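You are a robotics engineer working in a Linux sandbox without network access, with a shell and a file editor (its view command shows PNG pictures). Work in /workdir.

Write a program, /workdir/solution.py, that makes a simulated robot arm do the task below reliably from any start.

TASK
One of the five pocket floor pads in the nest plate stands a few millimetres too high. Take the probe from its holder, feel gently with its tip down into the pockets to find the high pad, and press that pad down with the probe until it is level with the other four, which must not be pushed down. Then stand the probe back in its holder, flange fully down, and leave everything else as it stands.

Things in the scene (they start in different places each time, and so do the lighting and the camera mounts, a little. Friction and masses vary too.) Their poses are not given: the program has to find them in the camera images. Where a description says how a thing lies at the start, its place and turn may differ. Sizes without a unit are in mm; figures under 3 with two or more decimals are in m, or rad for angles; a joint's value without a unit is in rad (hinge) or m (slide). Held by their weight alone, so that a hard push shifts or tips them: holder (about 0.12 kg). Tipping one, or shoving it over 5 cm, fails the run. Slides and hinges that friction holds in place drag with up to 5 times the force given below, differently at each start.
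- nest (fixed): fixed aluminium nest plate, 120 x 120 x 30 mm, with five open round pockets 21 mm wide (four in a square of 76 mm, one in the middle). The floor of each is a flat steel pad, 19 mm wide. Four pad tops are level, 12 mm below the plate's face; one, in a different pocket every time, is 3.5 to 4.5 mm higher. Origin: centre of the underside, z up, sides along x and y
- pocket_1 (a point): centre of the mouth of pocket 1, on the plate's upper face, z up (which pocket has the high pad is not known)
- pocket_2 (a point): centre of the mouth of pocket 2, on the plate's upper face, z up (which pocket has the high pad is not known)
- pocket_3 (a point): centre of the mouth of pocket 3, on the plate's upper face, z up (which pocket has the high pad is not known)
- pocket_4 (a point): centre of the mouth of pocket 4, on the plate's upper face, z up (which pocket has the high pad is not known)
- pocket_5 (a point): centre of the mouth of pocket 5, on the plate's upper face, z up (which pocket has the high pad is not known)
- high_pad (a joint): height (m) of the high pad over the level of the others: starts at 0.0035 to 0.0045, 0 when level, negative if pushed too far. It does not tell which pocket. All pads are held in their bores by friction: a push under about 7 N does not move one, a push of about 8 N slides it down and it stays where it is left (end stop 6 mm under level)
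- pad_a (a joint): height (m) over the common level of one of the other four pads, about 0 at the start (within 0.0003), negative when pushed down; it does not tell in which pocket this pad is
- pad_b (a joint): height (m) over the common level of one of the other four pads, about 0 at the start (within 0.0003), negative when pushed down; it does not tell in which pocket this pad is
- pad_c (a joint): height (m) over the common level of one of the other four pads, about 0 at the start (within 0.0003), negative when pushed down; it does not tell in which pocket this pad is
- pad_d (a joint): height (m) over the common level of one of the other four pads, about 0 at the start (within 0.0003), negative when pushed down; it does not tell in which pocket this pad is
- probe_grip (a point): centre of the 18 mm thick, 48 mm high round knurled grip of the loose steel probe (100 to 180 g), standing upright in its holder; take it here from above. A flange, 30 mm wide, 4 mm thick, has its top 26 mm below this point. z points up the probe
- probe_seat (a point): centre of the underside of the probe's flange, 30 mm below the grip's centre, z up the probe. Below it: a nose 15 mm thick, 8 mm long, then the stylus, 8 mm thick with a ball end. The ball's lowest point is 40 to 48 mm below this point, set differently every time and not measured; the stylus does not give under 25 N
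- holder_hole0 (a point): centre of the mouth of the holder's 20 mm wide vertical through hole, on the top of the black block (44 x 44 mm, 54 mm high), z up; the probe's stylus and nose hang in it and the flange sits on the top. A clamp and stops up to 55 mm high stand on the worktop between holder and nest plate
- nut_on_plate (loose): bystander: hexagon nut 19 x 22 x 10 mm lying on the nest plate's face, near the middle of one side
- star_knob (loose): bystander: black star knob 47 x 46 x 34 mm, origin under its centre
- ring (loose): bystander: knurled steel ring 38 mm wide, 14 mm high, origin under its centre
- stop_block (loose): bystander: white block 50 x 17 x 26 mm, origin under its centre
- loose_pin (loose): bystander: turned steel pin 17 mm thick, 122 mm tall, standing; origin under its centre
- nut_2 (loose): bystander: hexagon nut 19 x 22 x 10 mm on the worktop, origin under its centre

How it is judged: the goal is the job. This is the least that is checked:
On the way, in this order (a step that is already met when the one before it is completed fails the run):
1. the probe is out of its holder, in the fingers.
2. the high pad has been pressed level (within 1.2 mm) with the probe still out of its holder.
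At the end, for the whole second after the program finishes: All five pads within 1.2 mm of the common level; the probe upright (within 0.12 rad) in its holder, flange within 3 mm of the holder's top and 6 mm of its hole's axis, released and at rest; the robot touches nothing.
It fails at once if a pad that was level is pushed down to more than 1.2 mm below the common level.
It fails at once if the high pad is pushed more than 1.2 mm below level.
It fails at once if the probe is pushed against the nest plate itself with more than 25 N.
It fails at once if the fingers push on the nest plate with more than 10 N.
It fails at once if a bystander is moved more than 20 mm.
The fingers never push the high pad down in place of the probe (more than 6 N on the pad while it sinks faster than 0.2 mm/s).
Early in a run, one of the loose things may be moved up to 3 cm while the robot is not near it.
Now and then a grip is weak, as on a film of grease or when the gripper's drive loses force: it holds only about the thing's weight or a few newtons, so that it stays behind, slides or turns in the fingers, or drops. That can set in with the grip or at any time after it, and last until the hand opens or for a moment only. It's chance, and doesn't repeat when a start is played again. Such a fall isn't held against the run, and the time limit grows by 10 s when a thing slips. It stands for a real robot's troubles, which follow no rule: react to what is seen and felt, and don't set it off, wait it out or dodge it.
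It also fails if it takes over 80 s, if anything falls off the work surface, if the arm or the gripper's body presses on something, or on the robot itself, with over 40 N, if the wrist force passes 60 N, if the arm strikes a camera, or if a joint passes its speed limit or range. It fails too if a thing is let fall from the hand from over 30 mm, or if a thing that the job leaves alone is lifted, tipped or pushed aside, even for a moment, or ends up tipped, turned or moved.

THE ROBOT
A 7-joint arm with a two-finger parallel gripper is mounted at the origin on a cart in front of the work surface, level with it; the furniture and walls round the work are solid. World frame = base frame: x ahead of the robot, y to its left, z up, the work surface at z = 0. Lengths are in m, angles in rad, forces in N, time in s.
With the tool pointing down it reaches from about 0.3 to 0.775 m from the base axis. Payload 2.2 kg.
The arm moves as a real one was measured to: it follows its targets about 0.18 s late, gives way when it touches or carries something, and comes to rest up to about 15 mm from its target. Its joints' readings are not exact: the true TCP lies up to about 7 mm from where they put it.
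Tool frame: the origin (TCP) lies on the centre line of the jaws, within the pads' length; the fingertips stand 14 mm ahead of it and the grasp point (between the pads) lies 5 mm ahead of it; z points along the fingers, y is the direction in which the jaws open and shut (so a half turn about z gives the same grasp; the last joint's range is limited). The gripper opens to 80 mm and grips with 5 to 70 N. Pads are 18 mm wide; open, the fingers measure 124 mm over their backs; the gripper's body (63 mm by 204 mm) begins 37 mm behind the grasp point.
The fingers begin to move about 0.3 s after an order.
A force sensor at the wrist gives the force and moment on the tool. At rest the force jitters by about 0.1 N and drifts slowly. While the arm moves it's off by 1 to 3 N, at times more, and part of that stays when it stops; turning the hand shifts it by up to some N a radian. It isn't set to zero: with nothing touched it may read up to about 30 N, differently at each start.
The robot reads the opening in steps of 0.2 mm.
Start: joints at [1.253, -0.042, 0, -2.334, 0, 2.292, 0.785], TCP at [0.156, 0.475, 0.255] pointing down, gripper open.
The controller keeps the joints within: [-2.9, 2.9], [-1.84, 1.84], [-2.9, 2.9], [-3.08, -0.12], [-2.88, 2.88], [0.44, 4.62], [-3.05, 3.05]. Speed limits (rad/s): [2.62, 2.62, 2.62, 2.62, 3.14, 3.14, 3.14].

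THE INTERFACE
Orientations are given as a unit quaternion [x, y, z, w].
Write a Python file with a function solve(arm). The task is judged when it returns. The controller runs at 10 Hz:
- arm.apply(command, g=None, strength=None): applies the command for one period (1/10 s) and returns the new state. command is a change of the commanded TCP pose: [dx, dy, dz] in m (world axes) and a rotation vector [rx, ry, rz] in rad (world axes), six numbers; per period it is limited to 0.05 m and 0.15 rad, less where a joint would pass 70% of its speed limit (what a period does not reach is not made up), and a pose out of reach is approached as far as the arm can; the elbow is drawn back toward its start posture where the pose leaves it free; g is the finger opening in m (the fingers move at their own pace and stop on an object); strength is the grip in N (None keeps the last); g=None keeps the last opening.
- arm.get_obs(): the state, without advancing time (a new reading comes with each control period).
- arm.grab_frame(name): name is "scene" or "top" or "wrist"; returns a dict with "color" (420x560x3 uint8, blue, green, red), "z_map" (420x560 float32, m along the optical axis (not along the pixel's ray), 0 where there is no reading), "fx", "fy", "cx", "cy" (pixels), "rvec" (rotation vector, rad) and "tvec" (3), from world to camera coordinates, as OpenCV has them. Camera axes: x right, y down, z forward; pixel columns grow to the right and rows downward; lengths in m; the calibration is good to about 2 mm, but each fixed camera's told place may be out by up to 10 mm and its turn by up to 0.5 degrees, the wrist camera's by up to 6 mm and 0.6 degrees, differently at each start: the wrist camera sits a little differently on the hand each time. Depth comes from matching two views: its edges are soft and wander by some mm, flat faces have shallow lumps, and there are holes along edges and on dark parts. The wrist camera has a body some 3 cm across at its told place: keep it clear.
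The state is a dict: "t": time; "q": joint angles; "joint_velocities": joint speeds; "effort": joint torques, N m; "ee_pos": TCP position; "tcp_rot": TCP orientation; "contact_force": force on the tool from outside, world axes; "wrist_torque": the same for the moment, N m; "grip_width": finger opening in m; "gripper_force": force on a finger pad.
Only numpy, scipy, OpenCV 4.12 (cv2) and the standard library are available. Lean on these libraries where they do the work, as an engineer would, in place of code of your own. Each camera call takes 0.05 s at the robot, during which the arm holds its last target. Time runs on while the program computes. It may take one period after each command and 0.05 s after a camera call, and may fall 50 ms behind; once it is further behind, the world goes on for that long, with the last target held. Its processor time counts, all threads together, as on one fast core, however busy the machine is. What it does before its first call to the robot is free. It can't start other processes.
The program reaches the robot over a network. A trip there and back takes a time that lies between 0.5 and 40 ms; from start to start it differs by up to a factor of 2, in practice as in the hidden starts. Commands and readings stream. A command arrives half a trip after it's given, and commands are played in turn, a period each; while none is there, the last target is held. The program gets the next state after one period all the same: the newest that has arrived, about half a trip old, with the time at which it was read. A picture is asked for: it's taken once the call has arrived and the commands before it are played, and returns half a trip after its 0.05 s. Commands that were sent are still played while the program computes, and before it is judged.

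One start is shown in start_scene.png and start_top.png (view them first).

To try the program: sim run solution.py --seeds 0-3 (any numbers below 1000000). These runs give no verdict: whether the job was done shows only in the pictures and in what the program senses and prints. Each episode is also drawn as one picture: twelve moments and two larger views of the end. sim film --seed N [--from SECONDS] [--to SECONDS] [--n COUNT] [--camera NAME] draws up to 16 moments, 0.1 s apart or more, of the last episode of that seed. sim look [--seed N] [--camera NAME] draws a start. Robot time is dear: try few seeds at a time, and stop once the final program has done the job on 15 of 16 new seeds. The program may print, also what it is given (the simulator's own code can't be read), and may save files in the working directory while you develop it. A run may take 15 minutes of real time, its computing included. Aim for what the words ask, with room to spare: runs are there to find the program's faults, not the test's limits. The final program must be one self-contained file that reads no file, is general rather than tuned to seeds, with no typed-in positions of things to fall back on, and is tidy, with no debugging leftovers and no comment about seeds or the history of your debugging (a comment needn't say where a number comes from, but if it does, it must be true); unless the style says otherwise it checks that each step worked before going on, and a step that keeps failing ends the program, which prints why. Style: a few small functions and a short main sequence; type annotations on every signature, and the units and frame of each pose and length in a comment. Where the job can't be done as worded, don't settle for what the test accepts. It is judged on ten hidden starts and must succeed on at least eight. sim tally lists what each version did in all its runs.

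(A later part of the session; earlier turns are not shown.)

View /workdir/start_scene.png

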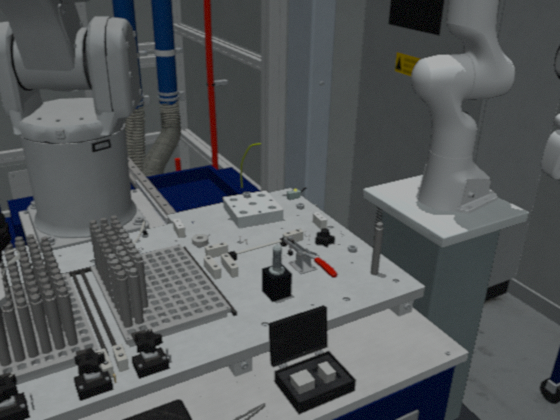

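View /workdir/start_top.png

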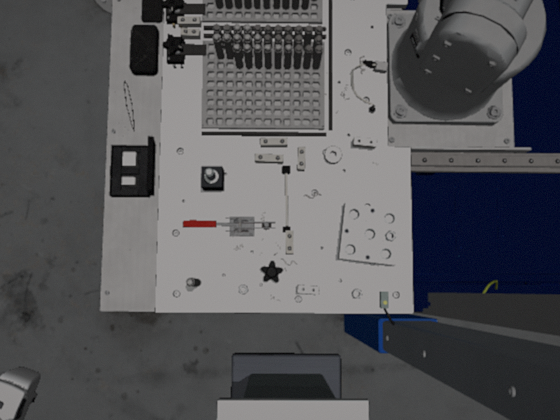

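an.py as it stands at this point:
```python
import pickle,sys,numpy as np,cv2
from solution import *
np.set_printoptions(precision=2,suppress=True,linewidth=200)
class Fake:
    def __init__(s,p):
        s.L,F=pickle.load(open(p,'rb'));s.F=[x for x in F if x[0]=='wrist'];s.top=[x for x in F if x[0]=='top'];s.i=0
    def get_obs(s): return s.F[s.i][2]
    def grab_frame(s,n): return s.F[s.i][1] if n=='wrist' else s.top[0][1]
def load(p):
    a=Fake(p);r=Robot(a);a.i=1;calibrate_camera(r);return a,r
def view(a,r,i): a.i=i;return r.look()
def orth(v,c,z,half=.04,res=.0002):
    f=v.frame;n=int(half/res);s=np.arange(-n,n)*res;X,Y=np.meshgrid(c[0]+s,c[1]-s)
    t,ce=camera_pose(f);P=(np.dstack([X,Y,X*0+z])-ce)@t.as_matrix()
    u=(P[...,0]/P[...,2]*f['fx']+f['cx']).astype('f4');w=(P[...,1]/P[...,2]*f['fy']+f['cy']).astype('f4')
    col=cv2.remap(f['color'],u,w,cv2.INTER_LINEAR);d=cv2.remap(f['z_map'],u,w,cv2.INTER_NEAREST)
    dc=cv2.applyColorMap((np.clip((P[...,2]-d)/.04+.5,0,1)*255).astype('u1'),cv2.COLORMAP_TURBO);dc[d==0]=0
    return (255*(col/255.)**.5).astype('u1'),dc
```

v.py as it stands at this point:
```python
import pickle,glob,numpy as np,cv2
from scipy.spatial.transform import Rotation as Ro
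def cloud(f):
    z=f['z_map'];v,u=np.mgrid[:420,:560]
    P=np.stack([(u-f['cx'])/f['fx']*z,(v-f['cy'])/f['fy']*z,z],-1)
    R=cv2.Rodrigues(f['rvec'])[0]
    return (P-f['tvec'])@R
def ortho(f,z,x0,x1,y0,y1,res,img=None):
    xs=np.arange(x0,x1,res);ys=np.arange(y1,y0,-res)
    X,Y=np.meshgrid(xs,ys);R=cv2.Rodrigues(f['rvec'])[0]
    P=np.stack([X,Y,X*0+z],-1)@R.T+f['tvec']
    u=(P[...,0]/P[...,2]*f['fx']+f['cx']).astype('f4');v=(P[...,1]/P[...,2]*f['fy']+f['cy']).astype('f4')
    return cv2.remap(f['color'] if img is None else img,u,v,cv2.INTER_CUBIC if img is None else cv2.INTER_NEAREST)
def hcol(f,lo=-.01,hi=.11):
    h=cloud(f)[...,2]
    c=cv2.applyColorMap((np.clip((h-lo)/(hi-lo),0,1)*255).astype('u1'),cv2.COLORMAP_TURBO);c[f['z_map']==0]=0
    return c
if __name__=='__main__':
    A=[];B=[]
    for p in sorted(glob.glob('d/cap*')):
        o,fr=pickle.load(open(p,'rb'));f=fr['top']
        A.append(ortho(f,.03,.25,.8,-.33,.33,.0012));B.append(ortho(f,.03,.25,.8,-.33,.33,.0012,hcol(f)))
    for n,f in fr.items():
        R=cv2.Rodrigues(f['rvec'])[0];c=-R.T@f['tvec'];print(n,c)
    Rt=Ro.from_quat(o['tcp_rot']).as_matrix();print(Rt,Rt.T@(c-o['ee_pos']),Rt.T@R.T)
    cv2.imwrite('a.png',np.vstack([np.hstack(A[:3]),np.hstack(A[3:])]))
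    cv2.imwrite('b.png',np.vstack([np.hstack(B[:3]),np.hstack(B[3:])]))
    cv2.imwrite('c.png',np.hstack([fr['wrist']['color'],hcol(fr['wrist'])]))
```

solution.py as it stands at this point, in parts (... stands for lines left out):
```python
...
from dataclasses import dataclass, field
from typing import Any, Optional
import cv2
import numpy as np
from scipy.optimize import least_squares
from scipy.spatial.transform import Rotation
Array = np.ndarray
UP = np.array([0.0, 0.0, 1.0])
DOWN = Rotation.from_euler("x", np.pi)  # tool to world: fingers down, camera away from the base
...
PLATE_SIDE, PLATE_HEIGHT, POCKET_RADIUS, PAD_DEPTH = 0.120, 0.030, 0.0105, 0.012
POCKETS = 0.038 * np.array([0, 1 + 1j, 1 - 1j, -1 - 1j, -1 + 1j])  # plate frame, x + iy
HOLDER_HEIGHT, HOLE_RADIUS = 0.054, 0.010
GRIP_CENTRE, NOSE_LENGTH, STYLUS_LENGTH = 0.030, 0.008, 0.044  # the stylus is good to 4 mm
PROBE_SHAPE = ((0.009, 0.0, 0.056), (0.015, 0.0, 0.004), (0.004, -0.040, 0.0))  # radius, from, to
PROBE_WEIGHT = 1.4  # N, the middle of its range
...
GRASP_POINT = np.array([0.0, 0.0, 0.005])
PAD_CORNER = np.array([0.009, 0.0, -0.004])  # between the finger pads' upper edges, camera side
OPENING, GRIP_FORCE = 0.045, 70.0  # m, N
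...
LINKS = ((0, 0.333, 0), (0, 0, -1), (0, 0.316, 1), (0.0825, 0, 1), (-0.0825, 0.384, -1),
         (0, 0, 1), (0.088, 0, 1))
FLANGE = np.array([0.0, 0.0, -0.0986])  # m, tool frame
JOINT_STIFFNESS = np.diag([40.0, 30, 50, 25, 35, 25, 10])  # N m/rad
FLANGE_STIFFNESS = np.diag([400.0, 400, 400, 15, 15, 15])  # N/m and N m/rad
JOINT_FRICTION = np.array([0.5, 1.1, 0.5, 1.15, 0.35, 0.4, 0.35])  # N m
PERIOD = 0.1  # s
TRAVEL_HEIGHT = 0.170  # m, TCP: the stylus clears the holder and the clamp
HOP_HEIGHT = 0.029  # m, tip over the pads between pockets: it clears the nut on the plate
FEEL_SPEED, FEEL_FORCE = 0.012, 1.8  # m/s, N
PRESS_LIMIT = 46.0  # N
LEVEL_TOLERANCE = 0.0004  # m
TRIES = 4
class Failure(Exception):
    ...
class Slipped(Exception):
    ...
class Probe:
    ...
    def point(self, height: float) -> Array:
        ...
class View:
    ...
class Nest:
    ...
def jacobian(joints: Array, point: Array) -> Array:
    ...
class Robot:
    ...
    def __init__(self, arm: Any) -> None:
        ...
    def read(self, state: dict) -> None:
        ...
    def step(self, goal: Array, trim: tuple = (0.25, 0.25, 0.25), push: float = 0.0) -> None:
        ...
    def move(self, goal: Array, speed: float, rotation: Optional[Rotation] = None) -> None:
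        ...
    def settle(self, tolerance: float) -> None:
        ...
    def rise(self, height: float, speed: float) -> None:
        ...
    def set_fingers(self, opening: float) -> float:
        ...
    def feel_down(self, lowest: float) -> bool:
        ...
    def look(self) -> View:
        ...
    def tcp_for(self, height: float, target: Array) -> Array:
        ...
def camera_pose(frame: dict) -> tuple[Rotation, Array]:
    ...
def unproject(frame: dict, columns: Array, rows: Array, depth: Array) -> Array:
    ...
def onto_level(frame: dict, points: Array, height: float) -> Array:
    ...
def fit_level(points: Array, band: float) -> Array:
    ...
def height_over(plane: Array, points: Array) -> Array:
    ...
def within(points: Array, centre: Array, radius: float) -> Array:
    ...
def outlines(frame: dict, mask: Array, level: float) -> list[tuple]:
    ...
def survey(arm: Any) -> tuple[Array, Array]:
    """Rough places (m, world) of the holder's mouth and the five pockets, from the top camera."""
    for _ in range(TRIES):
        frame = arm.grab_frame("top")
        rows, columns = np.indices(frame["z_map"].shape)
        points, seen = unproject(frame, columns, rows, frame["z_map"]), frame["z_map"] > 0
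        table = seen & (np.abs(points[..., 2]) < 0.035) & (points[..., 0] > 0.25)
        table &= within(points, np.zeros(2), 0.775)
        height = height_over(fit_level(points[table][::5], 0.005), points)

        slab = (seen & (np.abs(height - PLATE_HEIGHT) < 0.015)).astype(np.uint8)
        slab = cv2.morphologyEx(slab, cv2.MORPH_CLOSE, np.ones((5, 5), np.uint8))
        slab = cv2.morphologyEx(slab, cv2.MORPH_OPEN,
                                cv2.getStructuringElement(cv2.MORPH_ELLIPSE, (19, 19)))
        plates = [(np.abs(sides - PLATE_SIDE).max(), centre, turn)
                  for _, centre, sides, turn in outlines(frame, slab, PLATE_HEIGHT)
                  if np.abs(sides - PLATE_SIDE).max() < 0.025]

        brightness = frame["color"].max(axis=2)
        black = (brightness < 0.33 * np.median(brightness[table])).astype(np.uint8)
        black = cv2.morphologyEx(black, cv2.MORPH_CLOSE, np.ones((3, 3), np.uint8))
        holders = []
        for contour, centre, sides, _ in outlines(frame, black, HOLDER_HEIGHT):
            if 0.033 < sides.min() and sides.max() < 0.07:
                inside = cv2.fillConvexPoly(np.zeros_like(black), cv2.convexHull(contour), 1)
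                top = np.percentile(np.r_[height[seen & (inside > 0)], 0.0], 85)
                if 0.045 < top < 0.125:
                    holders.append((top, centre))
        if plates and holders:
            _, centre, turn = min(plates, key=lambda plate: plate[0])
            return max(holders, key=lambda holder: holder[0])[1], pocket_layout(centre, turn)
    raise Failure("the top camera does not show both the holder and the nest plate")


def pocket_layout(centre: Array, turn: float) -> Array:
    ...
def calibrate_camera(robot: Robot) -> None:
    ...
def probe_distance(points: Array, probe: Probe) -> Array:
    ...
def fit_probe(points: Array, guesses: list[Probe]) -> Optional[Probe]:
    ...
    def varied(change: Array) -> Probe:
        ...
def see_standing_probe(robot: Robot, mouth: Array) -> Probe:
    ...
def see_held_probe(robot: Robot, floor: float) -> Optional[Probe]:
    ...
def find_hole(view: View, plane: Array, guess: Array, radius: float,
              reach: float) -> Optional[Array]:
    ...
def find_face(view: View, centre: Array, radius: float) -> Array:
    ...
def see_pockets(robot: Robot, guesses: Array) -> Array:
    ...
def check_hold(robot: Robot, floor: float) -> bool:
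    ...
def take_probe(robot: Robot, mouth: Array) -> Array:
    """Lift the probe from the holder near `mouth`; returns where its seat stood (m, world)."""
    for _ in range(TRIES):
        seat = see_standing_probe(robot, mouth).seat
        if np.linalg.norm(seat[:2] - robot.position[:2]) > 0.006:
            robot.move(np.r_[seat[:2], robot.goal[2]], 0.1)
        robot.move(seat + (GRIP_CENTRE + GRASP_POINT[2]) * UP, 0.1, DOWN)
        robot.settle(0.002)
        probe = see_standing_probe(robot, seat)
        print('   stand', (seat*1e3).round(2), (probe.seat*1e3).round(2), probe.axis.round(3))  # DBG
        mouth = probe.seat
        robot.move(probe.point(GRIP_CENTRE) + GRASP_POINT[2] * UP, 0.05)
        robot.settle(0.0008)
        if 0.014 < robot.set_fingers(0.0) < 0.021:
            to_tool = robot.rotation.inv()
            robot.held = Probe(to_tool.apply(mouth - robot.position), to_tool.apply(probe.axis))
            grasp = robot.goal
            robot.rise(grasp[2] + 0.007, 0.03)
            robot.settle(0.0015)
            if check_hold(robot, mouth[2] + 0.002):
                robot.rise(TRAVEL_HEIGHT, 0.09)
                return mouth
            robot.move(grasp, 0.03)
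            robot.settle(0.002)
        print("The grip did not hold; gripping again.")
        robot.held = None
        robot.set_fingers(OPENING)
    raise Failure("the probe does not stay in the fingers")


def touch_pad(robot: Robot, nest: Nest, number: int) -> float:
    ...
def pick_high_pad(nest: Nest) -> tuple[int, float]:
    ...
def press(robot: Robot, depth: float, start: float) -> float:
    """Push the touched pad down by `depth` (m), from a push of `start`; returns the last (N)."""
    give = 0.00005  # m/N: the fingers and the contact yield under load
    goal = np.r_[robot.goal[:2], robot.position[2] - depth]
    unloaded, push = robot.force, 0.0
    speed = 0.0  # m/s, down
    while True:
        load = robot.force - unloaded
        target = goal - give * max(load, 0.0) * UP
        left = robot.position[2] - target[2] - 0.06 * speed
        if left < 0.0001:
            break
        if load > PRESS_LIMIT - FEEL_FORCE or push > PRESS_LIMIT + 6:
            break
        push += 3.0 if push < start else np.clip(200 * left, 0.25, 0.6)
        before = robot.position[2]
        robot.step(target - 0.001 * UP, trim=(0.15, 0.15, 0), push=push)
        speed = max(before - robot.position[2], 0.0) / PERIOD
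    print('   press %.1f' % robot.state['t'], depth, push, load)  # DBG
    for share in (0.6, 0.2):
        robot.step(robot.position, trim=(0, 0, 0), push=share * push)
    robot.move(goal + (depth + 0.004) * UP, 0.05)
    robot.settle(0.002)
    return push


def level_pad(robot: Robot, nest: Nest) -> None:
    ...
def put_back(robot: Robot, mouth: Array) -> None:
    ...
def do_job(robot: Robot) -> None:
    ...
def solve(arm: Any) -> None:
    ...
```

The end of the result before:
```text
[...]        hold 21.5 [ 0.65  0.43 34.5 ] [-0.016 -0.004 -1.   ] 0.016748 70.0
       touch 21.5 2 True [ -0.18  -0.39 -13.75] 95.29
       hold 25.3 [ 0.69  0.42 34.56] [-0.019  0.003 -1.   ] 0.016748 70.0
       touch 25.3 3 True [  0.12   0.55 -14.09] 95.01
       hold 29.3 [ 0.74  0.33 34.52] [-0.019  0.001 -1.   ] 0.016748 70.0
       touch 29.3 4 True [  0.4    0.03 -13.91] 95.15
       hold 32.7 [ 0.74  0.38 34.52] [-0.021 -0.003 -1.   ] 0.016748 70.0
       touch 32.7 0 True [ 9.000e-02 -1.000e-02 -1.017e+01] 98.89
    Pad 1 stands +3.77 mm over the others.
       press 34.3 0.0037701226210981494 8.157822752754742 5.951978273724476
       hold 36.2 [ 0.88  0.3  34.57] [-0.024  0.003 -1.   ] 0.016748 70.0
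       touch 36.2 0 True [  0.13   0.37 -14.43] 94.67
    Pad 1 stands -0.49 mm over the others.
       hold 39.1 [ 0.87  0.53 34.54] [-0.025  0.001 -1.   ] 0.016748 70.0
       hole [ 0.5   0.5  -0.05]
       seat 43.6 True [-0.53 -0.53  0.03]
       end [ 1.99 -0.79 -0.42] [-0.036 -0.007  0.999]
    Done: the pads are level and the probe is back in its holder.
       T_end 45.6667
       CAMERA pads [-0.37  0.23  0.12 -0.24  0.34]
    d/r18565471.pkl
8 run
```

```bash
cd /workdir; python3 - <<'E'
s=open('solution.py').read()
s=s.replace("""        robot.settle(0.002)
    touched = robot.feel_down(pad[2]""","""    else:
        robot.move(np.r_[pad[:2], robot.position[2] + 0.005], 0.05)
    robot.settle(0.002)
    touched = robot.feel_down(pad[2]""")
s=s.replace("""    robot.move(goal + (depth + 0.004) * UP, 0.05)
    robot.settle(0.002)
""","")
s=s.replace("if 0.014 < robot.set_fingers(0.0) < 0.021:","if 0.014 < robot.set_fingers(0.0) < 0.021 and robot.state['gripper_force'] > GRIP_FORCE / 2:")
open('solution.py','w').write(s)
t=open('log_tail.py').read()
t=t.replace("    n = 'd/r","""    print('   WEAK', [(round(l['t'],1), round(l['gripper_force'],1), round(l['grip_width']*1e3,1)) for l in r.L if l['gripper_force'] < 60 and 0.005 < l['grip_width'] < 0.0185][:40])
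    n = 'd/r""")
open('log_tail.py','w').write(t)
E
cat solution.py log_tail.py > t.py; sim run t.py --seeds 11-22 > o2.txt; grep -Ev "drawn|   hold|   touch|stand \[|printed|peaks" o2.txt
python3 - <<'E'
import pickle
for p in ('d/r18578720.pkl','d/r18584602.pkl'):
    L,F=pickle.load(open('/workdir/'+p,'rb'))
    print([(round(l['t'],1),round(l['gripper_force'],1),round(l['grip_width']*1e3,1),round(l['contact_force'][2]-L[0]['contact_force'][2],1)) for l in L if 5.5<l['t']<10])
E
```

```text
seed 11: ran (49.78 s, 0.06 s of it while the program computed)
    Pad 4 stands +3.64 mm over the others.
       press 34.7 0.0036442675415468105 11.88252087512594 9.10678546859403
    Pad 4 stands -0.05 mm over the others.
       hole [ 1.   -0.5  -0.28]
       seat 43.8 True [-0.06 -0.02  0.06]
       end [ 2.61 -1.38 -0.7 ] [-0.032 -0.001  0.999]
    Done: the pads are level and the probe is back in its holder.
       T_end 45.8167
       CAMERA pads [ 0.32  0.11 -0.35  0.3   0.03]
       WEAK []
    d/r18742072.pkl
seed 12: ran (48.38 s, 0.15 s of it while the program computed)
    Pad 3 stands +4.34 mm over the others.
       press 34.4 0.004344062905263336 11.907171045971833 9.826557450811576
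    Pad 3 stands -0.08 mm over the others.
       hole [ 0.5   0.   -0.16]
       seat 42.4 True [-0.23 -0.07  0.02]
       end [ 2.14 -0.38 -0.58] [-0.032 -0.019  0.999]
    Done: the pads are level and the probe is back in its holder.
       T_end 44.5
       CAMERA pads [-0.13  0.06 -0.12  0.07  0.09]
       WEAK []
    d/r18735474.pkl
seed 13: ran (49.87 s, 0.05 s of it while the program computed)
    Pad 2 stands +4.00 mm over the others.
       press 35.2 0.003999287489678979 11.72283966958296 9.524615803154386
    Pad 2 stands -0.38 mm over the others.
       hole [ 1.    0.   -0.11]
       seat 43.9 True [-0.7  -0.16  0.13]
       end [ 2.41 -1.75 -0.61] [-0.039  0.008  0.999]
    Done: the pads are level and the probe is back in its holder.
       T_end 45.9667
       CAMERA pads [ 0.09  0.01 -0.22  0.3   0.25]
       WEAK []
    d/r18740541.pkl
seed 14: ran (55.23 s, 0.14 s of it while the program computed)
    The grip did not hold; gripping again.
    Pad 2 stands +4.37 mm over the others.
       press 40.2 0.004372038480164226 11.852752316152216 8.493380850320833
    Pad 2 stands -0.30 mm over the others.
       hole [0.5  0.5  0.24]
       seat 49.0 True [-0.77 -0.34  0.14]
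       end [ 2.08 -1.12 -0.25] [-0.04  -0.003  0.999]
    Done: the pads are level and the probe is back in its holder.
       T_end 51.0583
       CAMERA pads [ 0.01 -0.15  0.22  0.18  0.45]
       WEAK [(7.2, 4.8, 17.9), (7.3, 3.4, 17.9), (7.4, 3.4, 17.9), (7.5, 3.4, 17.9), (7.6, 3.4, 17.9), (7.7, 3.4, 17.9), (7.8, 3.4, 17.9), (7.9, 3.4, 17.9), (8.0, 3.4, 17.9), (8.1, 3.4, 17.9), (8.2, 3.4, 17.9), (8.3, 3.4, 17.9), (8.4, 3.4, 17.9), (8.5, 3.4, 17.9), (8.7, 3.4, 17.9), (8.8, 3.4, 17.9), (8.9, 3.4, 17.9), (9.0, 3.4, 17.9), (9.1, 3.4, 17.9), (9.2, 3.4, 17.9), (9.3, 3.4, 17.9), (9.4, 3.4, 17.9), (9.5, 3.4, 17.9)]
    d/r18750916.pkl
seed 15: ran (1.62 s, 0.06 s of it while the program computed)
    Stopped: the top camera does not show both the holder and the nest plate.
       T_end 0.2583
       WEAK []
    d/r18746497.pkl
seed 16: ran (49.91 s, 0.19 s of it while the program computed)
    Pad 2 stands +4.19 mm over the others.
       press 34.5 0.0041916678934927586 11.172234468851464 8.775571039608657
    Pad 2 stands +0.03 mm over the others.
       hole [0.5  0.   0.03]
       seat 43.6 True [-0.26 -0.18  0.03]
       end [ 2.5  -0.99 -0.61] [-0.051 -0.009  0.999]
    Done: the pads are level and the probe is back in its holder.
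       T_end 45.6833
       CAMERA pads [-0.25  0.11  0.3   0.05  0.  ]
       WEAK []
    d/r18822249.pkl
seed 17: ran (49.37 s, 0.05 s of it while the program computed)
    Pad 3 stands +3.91 mm over the others.
       press 34.1 0.003912826712138301 11.840779514606425 9.131329557361825
    Pad 3 stands -0.30 mm over the others.
       hole [ 1.   -0.5  -0.08]
       seat 43.2 True [ 0.27 -0.17  0.03]
       end [ 2.7  -1.44 -0.59] [-0.034  0.002  0.999]
    Done: the pads are level and the probe is back in its holder.
       T_end 45.2167
       CAMERA pads [-0.13 -0.19 -0.3  -0.21  0.19]
       WEAK []
    d/r18823508.pkl
seed 18: ran (46.88 s, 0.06 s of it while the program computed)
    Pad 5 stands +3.81 mm over the others.
       press 32.3 0.0038081165496116898 11.584275577827727 9.245222486659458
    Pad 5 stands -0.10 mm over the others.
       hole [ 0.5  -0.5  -0.49]
       seat 40.9 True [-0.06 -0.05 -0.09]
       end [ 2.03 -1.16 -0.91] [-0.018  0.002  1.   ]
    Done: the pads are level and the probe is back in its holder.
       T_end 42.9167
       CAMERA pads [-0.04  0.14  0.01 -0.12  0.21]
       WEAK []
    d/r18834772.pkl
seed 19: ran (49.93 s, 0.12 s of it while the program computed)
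    Pad 1 stands +3.80 mm over the others.
       press 35.6 0.003800831384111466 12.347832566851341 9.101240198054658
    Pad 1 stands -0.32 mm over the others.
       hole [ 1.   -0.5  -0.26]
       seat 44.0 True [0.12 0.08 0.15]
       end [ 3.25 -1.29 -0.79] [-0.042  0.007  0.999]
    Done: the pads are level and the probe is back in its holder.
       T_end 46.075
       CAMERA pads [-0.41 -0.09  0.06 -0.02  0.63]
       WEAK []
    d/r18841196.pkl
seed 20: ran (49.73 s)
    Pad 3 stands +3.84 mm over the others.
       press 34.7 0.003837818496123035 12.076656068913397 9.514002548988746
    Pad 3 stands +0.10 mm over the others.
       hole [ 0.   0.  -0.4]
       seat 43.7 True [ 0.27 -0.02 -0.16]
       end [ 2.34 -0.47 -0.65] [-0.021 -0.001  1.   ]
    Done: the pads are level and the probe is back in its holder.
       T_end 45.725
       CAMERA pads [-0.06 -0.13 -0.1   0.58 -0.21]
       WEAK []
    d/r18903302.pkl
seed 21: ran (48.16 s, 0.19 s of it while the program computed)
    Pad 3 stands +4.19 mm over the others.
       press 33.7 0.004188019597909074 11.97797620353673 9.868921482792649
    Pad 3 stands -0.06 mm over the others.
       hole [ 1.    0.   -0.08]
       seat 42.1 True [-0.17 -0.19 -0.01]
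       end [ 2.55 -1.44 -0.44] [-0.036 -0.     0.999]
    Done: the pads are level and the probe is back in its holder.
       T_end 44.1833
       CAMERA pads [ 0.15  0.3  -0.12 -0.03 -0.22]
       WEAK []
    d/r18903626.pkl
seed 22: ran (48.68 s, 0.06 s of it while the program computed)
    Pad 1 stands +4.23 mm over the others.
       press 33.7 0.0042287355024961636 7.679014816562635 5.6456543188782575
    Pad 1 stands +0.15 mm over the others.
       hole [ 1.   -0.5  -0.26]
       seat 42.7 True [ 0.62 -0.03 -0.02]
       end [ 3.35 -0.79 -0.77] [-0.037 -0.013  0.999]
    Done: the pads are level and the probe is back in its holder.
       T_end 44.7167
       CAMERA pads [ 0.41 -0.01 -0.02  0.01  0.  ]
       WEAK []
    d/r18922205.pkl
12 run
[(5.6, 0.0, 45.0, np.float64(-0.4)), (5.7, 0.0, 45.0, np.float64(-0.4)), (5.8, 0.0, 45.0, np.float64(-0.0)), (5.9, 0.0, 45.0, np.float64(0.6)), (6.0, 0.0, 45.0, np.float64(-0.2)), (6.1, 0.0, 45.0, np.float64(-0.4)), (6.2, 0.0, 45.0, np.float64(0.0)), (6.3, 0.0, 45.0, np.float64(0.2)), (6.4, 0.0, 45.0, np.float64(0.3)), (6.5, 0.0, 45.0, np.float64(-0.0)), (6.6, 0.0, 38.9, np.float64(0.1)), (6.7, 0.0, 29.2, np.float64(0.3)), (6.8, 0.4, 19.3, np.float64(0.8)), (6.9, 70.0, 16.7, np.float64(0.0)), (7.0, 70.0, 16.7, np.float64(2.0)), (7.1, 3.5, 17.9, np.float64(0.0)), (7.2, 2.8, 17.9, np.float64(-0.5)), (7.3, 2.8, 17.9, np.float64(-0.2)), (7.4, 2.8, 17.9, np.float64(-0.6)), (7.5, 2.8, 17.9, np.float64(-0.4)), (7.6, 2.8, 17.9, np.float64(-0.3)), (7.7, 2.8, 17.9, np.float64(-0.1)), (7.8, 2.8, 17.9, np.float64(0.4)), (7.9, 2.8, 17.9, np.float64(0.5)), (8.0, 2.8, 17.9, np.float64(0.4)), (8.1, 2.8, 17.9, np.float64(0.3)), (8.2, 2.8, 17.9, np.float64(0.0)), (8.3, 2.8, 17.9, np.float64(0.1)), (8.4, 2.8, 17.9, np.float64(-0.2)), (8.5, 2.8, 17.9, np.float64(0.3)), (8.6, 2.8, 17.9, np.float64(0.3)), (8.7, 2.8, 17.9, np.float64(-0.0)), (8.8, 2.8, 17.9, np.float64(0.2)), (8.9, 2.8, 17.9, np.float64(0.2)), (9.0, 2.8, 17.9, np.float64(0.1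)), (9.1, 2.8, 17.9, np.float64(-0.1)), (9.2, 2.8, 17.9, np.float64(-0.2)), (9.3, 2.8, 17.9, np.float64(-0.2)), (9.4, 0.0, 24.0, np.float64(0.1)), (9.5, 0.0, 33.5, np.float64(-0.1)), (9.6, 0.0, 42.7, np.float64(-0.1)), (9.7, 0.0, 44.7, np.float64(-0.2)), (9.8, 0.0, 45.0, np.float64(-0.2)), (9.9, 0.0, 45.0, np.float64(0.3))]
[(5.6, 0.0, 45.0, np.float64(-0.5)), (5.7, 0.0, 45.0, np.float64(-0.3)), (5.8, 0.0, 45.0, np.float64(-0.2)), (5.9, 0.0, 38.9, np.float64(-0.5)), (6.0, 0.0, 29.2, np.float64(-0.6)), (6.1, 0.1, 19.3, np.float64(-0.3)), (6.2, 70.0, 16.7, np.float64(-0.2)), (6.3, 70.0, 16.7, np.float64(0.0)), (6.4, 10.6, 17.7, np.float64(-0.5)), (6.5, 10.1, 17.7, np.float64(-1.4)), (6.6, 10.1, 17.7, np.float64(-1.6)), (6.7, 10.1, 17.7, np.float64(-1.2)), (6.8, 10.1, 17.7, np.float64(-1.5)), (6.9, 10.1, 17.7, np.float64(-1.1)), (7.0, 10.1, 17.7, np.float64(-1.0)), (7.1, 10.1, 17.7, np.float64(-0.4)), (7.2, 10.1, 17.7, np.float64(-0.5)), (7.3, 10.1, 17.7, np.float64(-0.5)), (7.4, 10.1, 17.7, np.float64(-0.3)), (7.5, 10.1, 17.7, np.float64(0.1)), (7.6, 10.1, 17.7, np.float64(0.6)), (7.7, 10.1, 17.7, np.float64(0.8)), (7.8, 10.1, 17.7, np.float64(0.6)), (7.9, 10.1, 17.7, np.float64(0.2)), (8.0, 10.1, 17.7, np.float64(0.9)), (8.1, 10.1, 17.7, np.float64(0.5)), (8.2, 10.1, 17.7, np.float64(0.7)), (8.3, 10.1, 17.7, np.float64(1.2)), (8.4, 10.1, 17.7, np.float64(0.4)), (8.5, 10.1, 17.7, np.float64(0.8)), (8.6, 10.1, 17.7, np.float64(0.4)), (8.7, 10.1, 17.7, np.float64(0.6)), (8.8, 10.1, 17.7, np.float64(1.0)), (8.9, 10.1, 17.7, np.float64(1.1)), (9.0, 10.1, 17.7, np.float64(0.2)), (9.1, 0.0, 23.9, np.float64(-0.5)), (9.2, 0.0, 33.3, np.float64(0.1)), (9.3, 0.0, 42.5, np.float64(-0.2)), (9.4, 0.0, 44.7, np.float64(-0.0)), (9.5, 0.0, 45.0, np.float64(0.1)), (9.6, 0.0, 45.0, np.float64(0.1)), (9.8, 0.0, 45.0, np.float64(0.2)), (9.9, 0.0, 45.0, np.float64(0.2)), (10.0, 0.0, 45.0, np.float64(-0.1))]
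```

```bash
cd /workdir; cat > an2.py <<'E'
from an import *
import v
a=Fake('d/r18746497.pkl');f=a.top[0][1]
b=f['color'].max(2)
cv2.imwrite('a.png',cv2.resize(np.hstack([f['color'],v.hcol(f)]),None,fx=1.7,fy=1.7))
E
python3 an2.py
```

View /workdir/a.png

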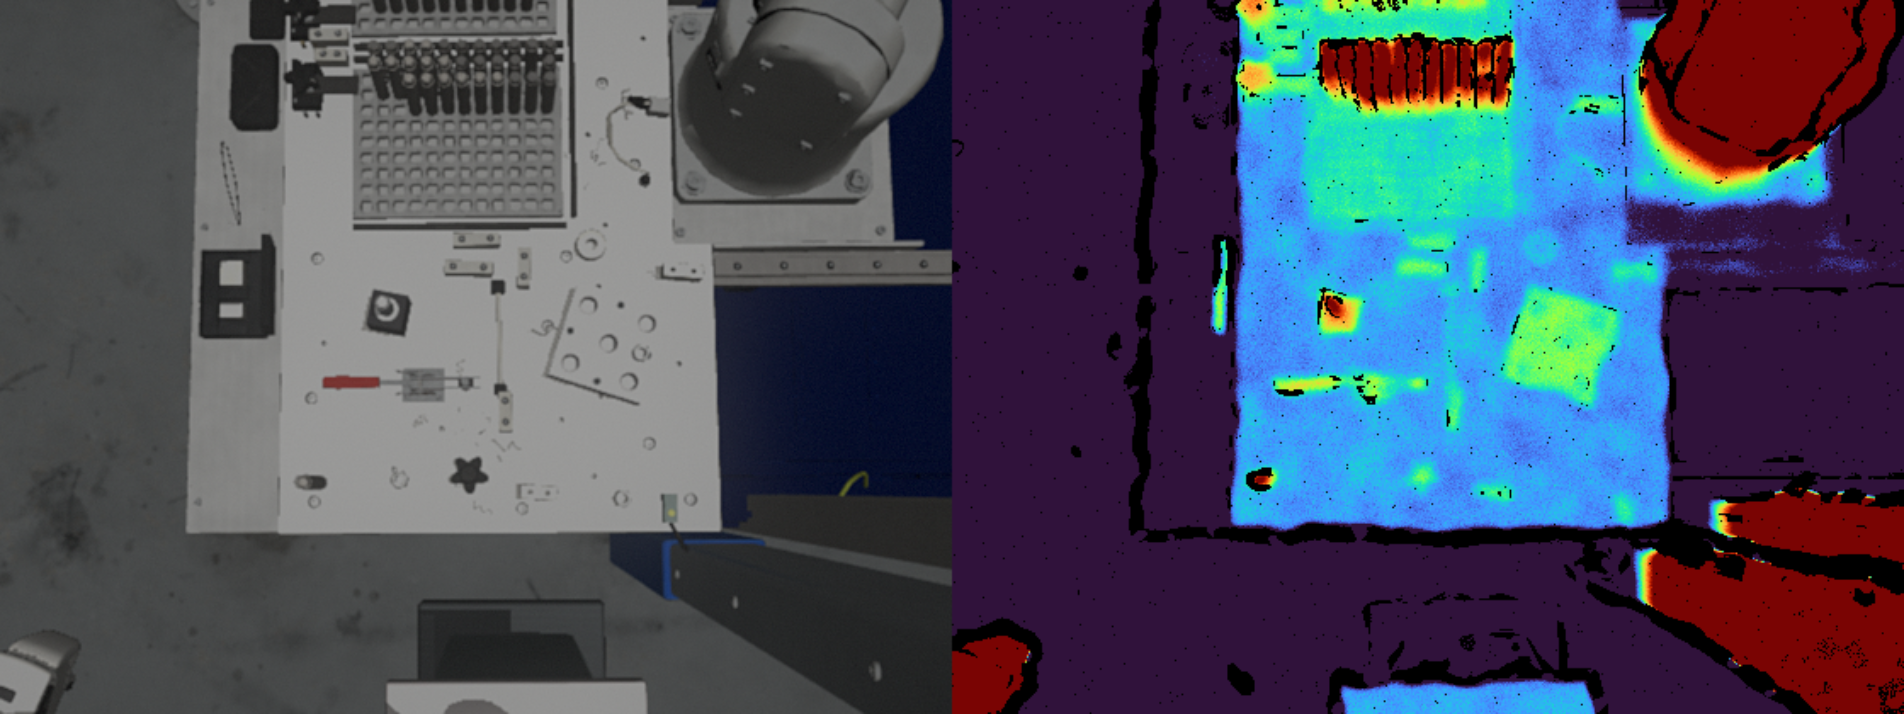

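```bash
cd /workdir; python3 - <<'E'
s=open('solution.py').read()
s=s.replace("""        black = (brightness < 0.33 * np.median(brightness[table])).astype(np.uint8)
        black = cv2.morphologyEx(black, cv2.MORPH_CLOSE, np.ones((3, 3), np.uint8))
""","""        dark = brightness < 0.65 * np.median(brightness[table])
        black = (dark & (~seen | (np.abs(height - 0.08) < 0.05))).astype(np.uint8)
        black = cv2.morphologyEx(black, cv2.MORPH_CLOSE, np.ones((5, 5), np.uint8))
        black = cv2.morphologyEx(black, cv2.MORPH_OPEN, np.ones((3, 3), np.uint8))
""")
s=s.replace("        if plates and holders:","        if DEBUG: print([(round(t*1e3),(c[:2]*1e3).round()) for t,c in holders],[(round(t*1e3),(c[:2]*1e3).round()) for t,c,_ in plates])  # DBG\n        if plates and holders:")
s=s.replace("TRIES = 4\n","TRIES = 4\nDEBUG = False  # DBG\n")
open('solution.py','w').write(s)
E
cat > an3.py <<'E'
from an import *
import glob,solution,v
solution.DEBUG=True
class A:
    def __init__(s,f):s.f=f
    def grab_frame(s,n):return s.f
fs=[pickle.load(open(p,'rb'))[1]['top'] for p in sorted(glob.glob('d/cap*'))]+[Fake(p).top[0][1] for p in sorted(glob.glob('d/r*'))]
mx=None
for f in fs:
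    try: survey(A(f))
    except Failure as e: print(e)
    P=v.cloud(f);h=v.ortho(f,.06,.2,.85,-.35,.38,.001,np.where(f['z_map']>0,P[...,2],0).astype('f4'));mx=h if mx is None else np.maximum(mx,h)
cv2.imwrite('a.png',cv2.applyColorMap((np.clip(mx/.13,0,1)*255).astype('u1'),cv2.COLORMAP_TURBO))
E
python3 an3.py
```

View /workdir/a.png

```text
[(77, array([658., 204.]))] [(6, array([ 530., -145.]))]
[(82, array([605., 157.]))] [(7, array([ 538., -137.]))]
[(66, array([650., 163.]))] [(8, array([ 498., -141.]))]
[(75, array([592., 151.]))] [(15, array([ 534., -152.]))]
[(74, array([570., 235.]))] [(1, array([ 521., -130.]))]
[(77, array([602., 160.]))] [(10, array([ 546., -131.]))]
[(82, array([604., 157.]))] [(0, array([ 537., -136.]))]
[(74, array([591., 151.]))] [(9, array([ 536., -150.]))]
[(75, array([592., 151.]))] [(15, array([ 534., -152.]))]
[(77, array([658., 204.]))] [(6, array([ 530., -145.]))]
[(80, array([626., 172.]))] [(7, array([ 548., -163.]))]
[(74, array([570., 235.]))] [(1, array([ 521., -130.]))]
[(66, array([650., 163.]))] [(8, array([ 498., -141.]))]
[(77, array([602., 160.]))] [(10, array([ 546., -131.]))]
[(73, array([593., 228.]))] [(8, array([ 568., -145.]))]
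[(80, array([606., 177.]))] [(12, array([524., -92.]))]
[(72, array([651., 136.]))] [(9, array([ 592., -104.]))]
[(74, array([633., 189.]))] [(8, array([ 577., -136.]))]
[(75, array([642., 152.]))] [(8, array([ 514., -109.]))]
[(72, array([655., 184.]))] [(12, array([ 595., -117.]))]
[(76, array([613., 136.]))] [(5, array([ 505., -135.]))]
[(76, array([599., 159.]))] [(4, array([ 560., -115.]))]
[(81, array([646., 219.]))] [(10, array([ 570., -134.]))]
[(74, array([600., 215.]))] [(12, array([ 511., -131.]))]
[(76, array([594., 189.]))] [(15, array([ 520., -155.]))]
[(73, array([607., 198.]))] [(11, array([494., -92.]))]
[(75, array([650., 172.]))] [(9, array([582., -85.]))]
[(72, array([601., 173.]))] [(10, array([ 507., -163.]))]
[(78, array([598., 182.]))] [(6, array([ 525., -133.]))]
[(70, array([586., 161.]))] [(9, array([ 495., -137.]))]
```

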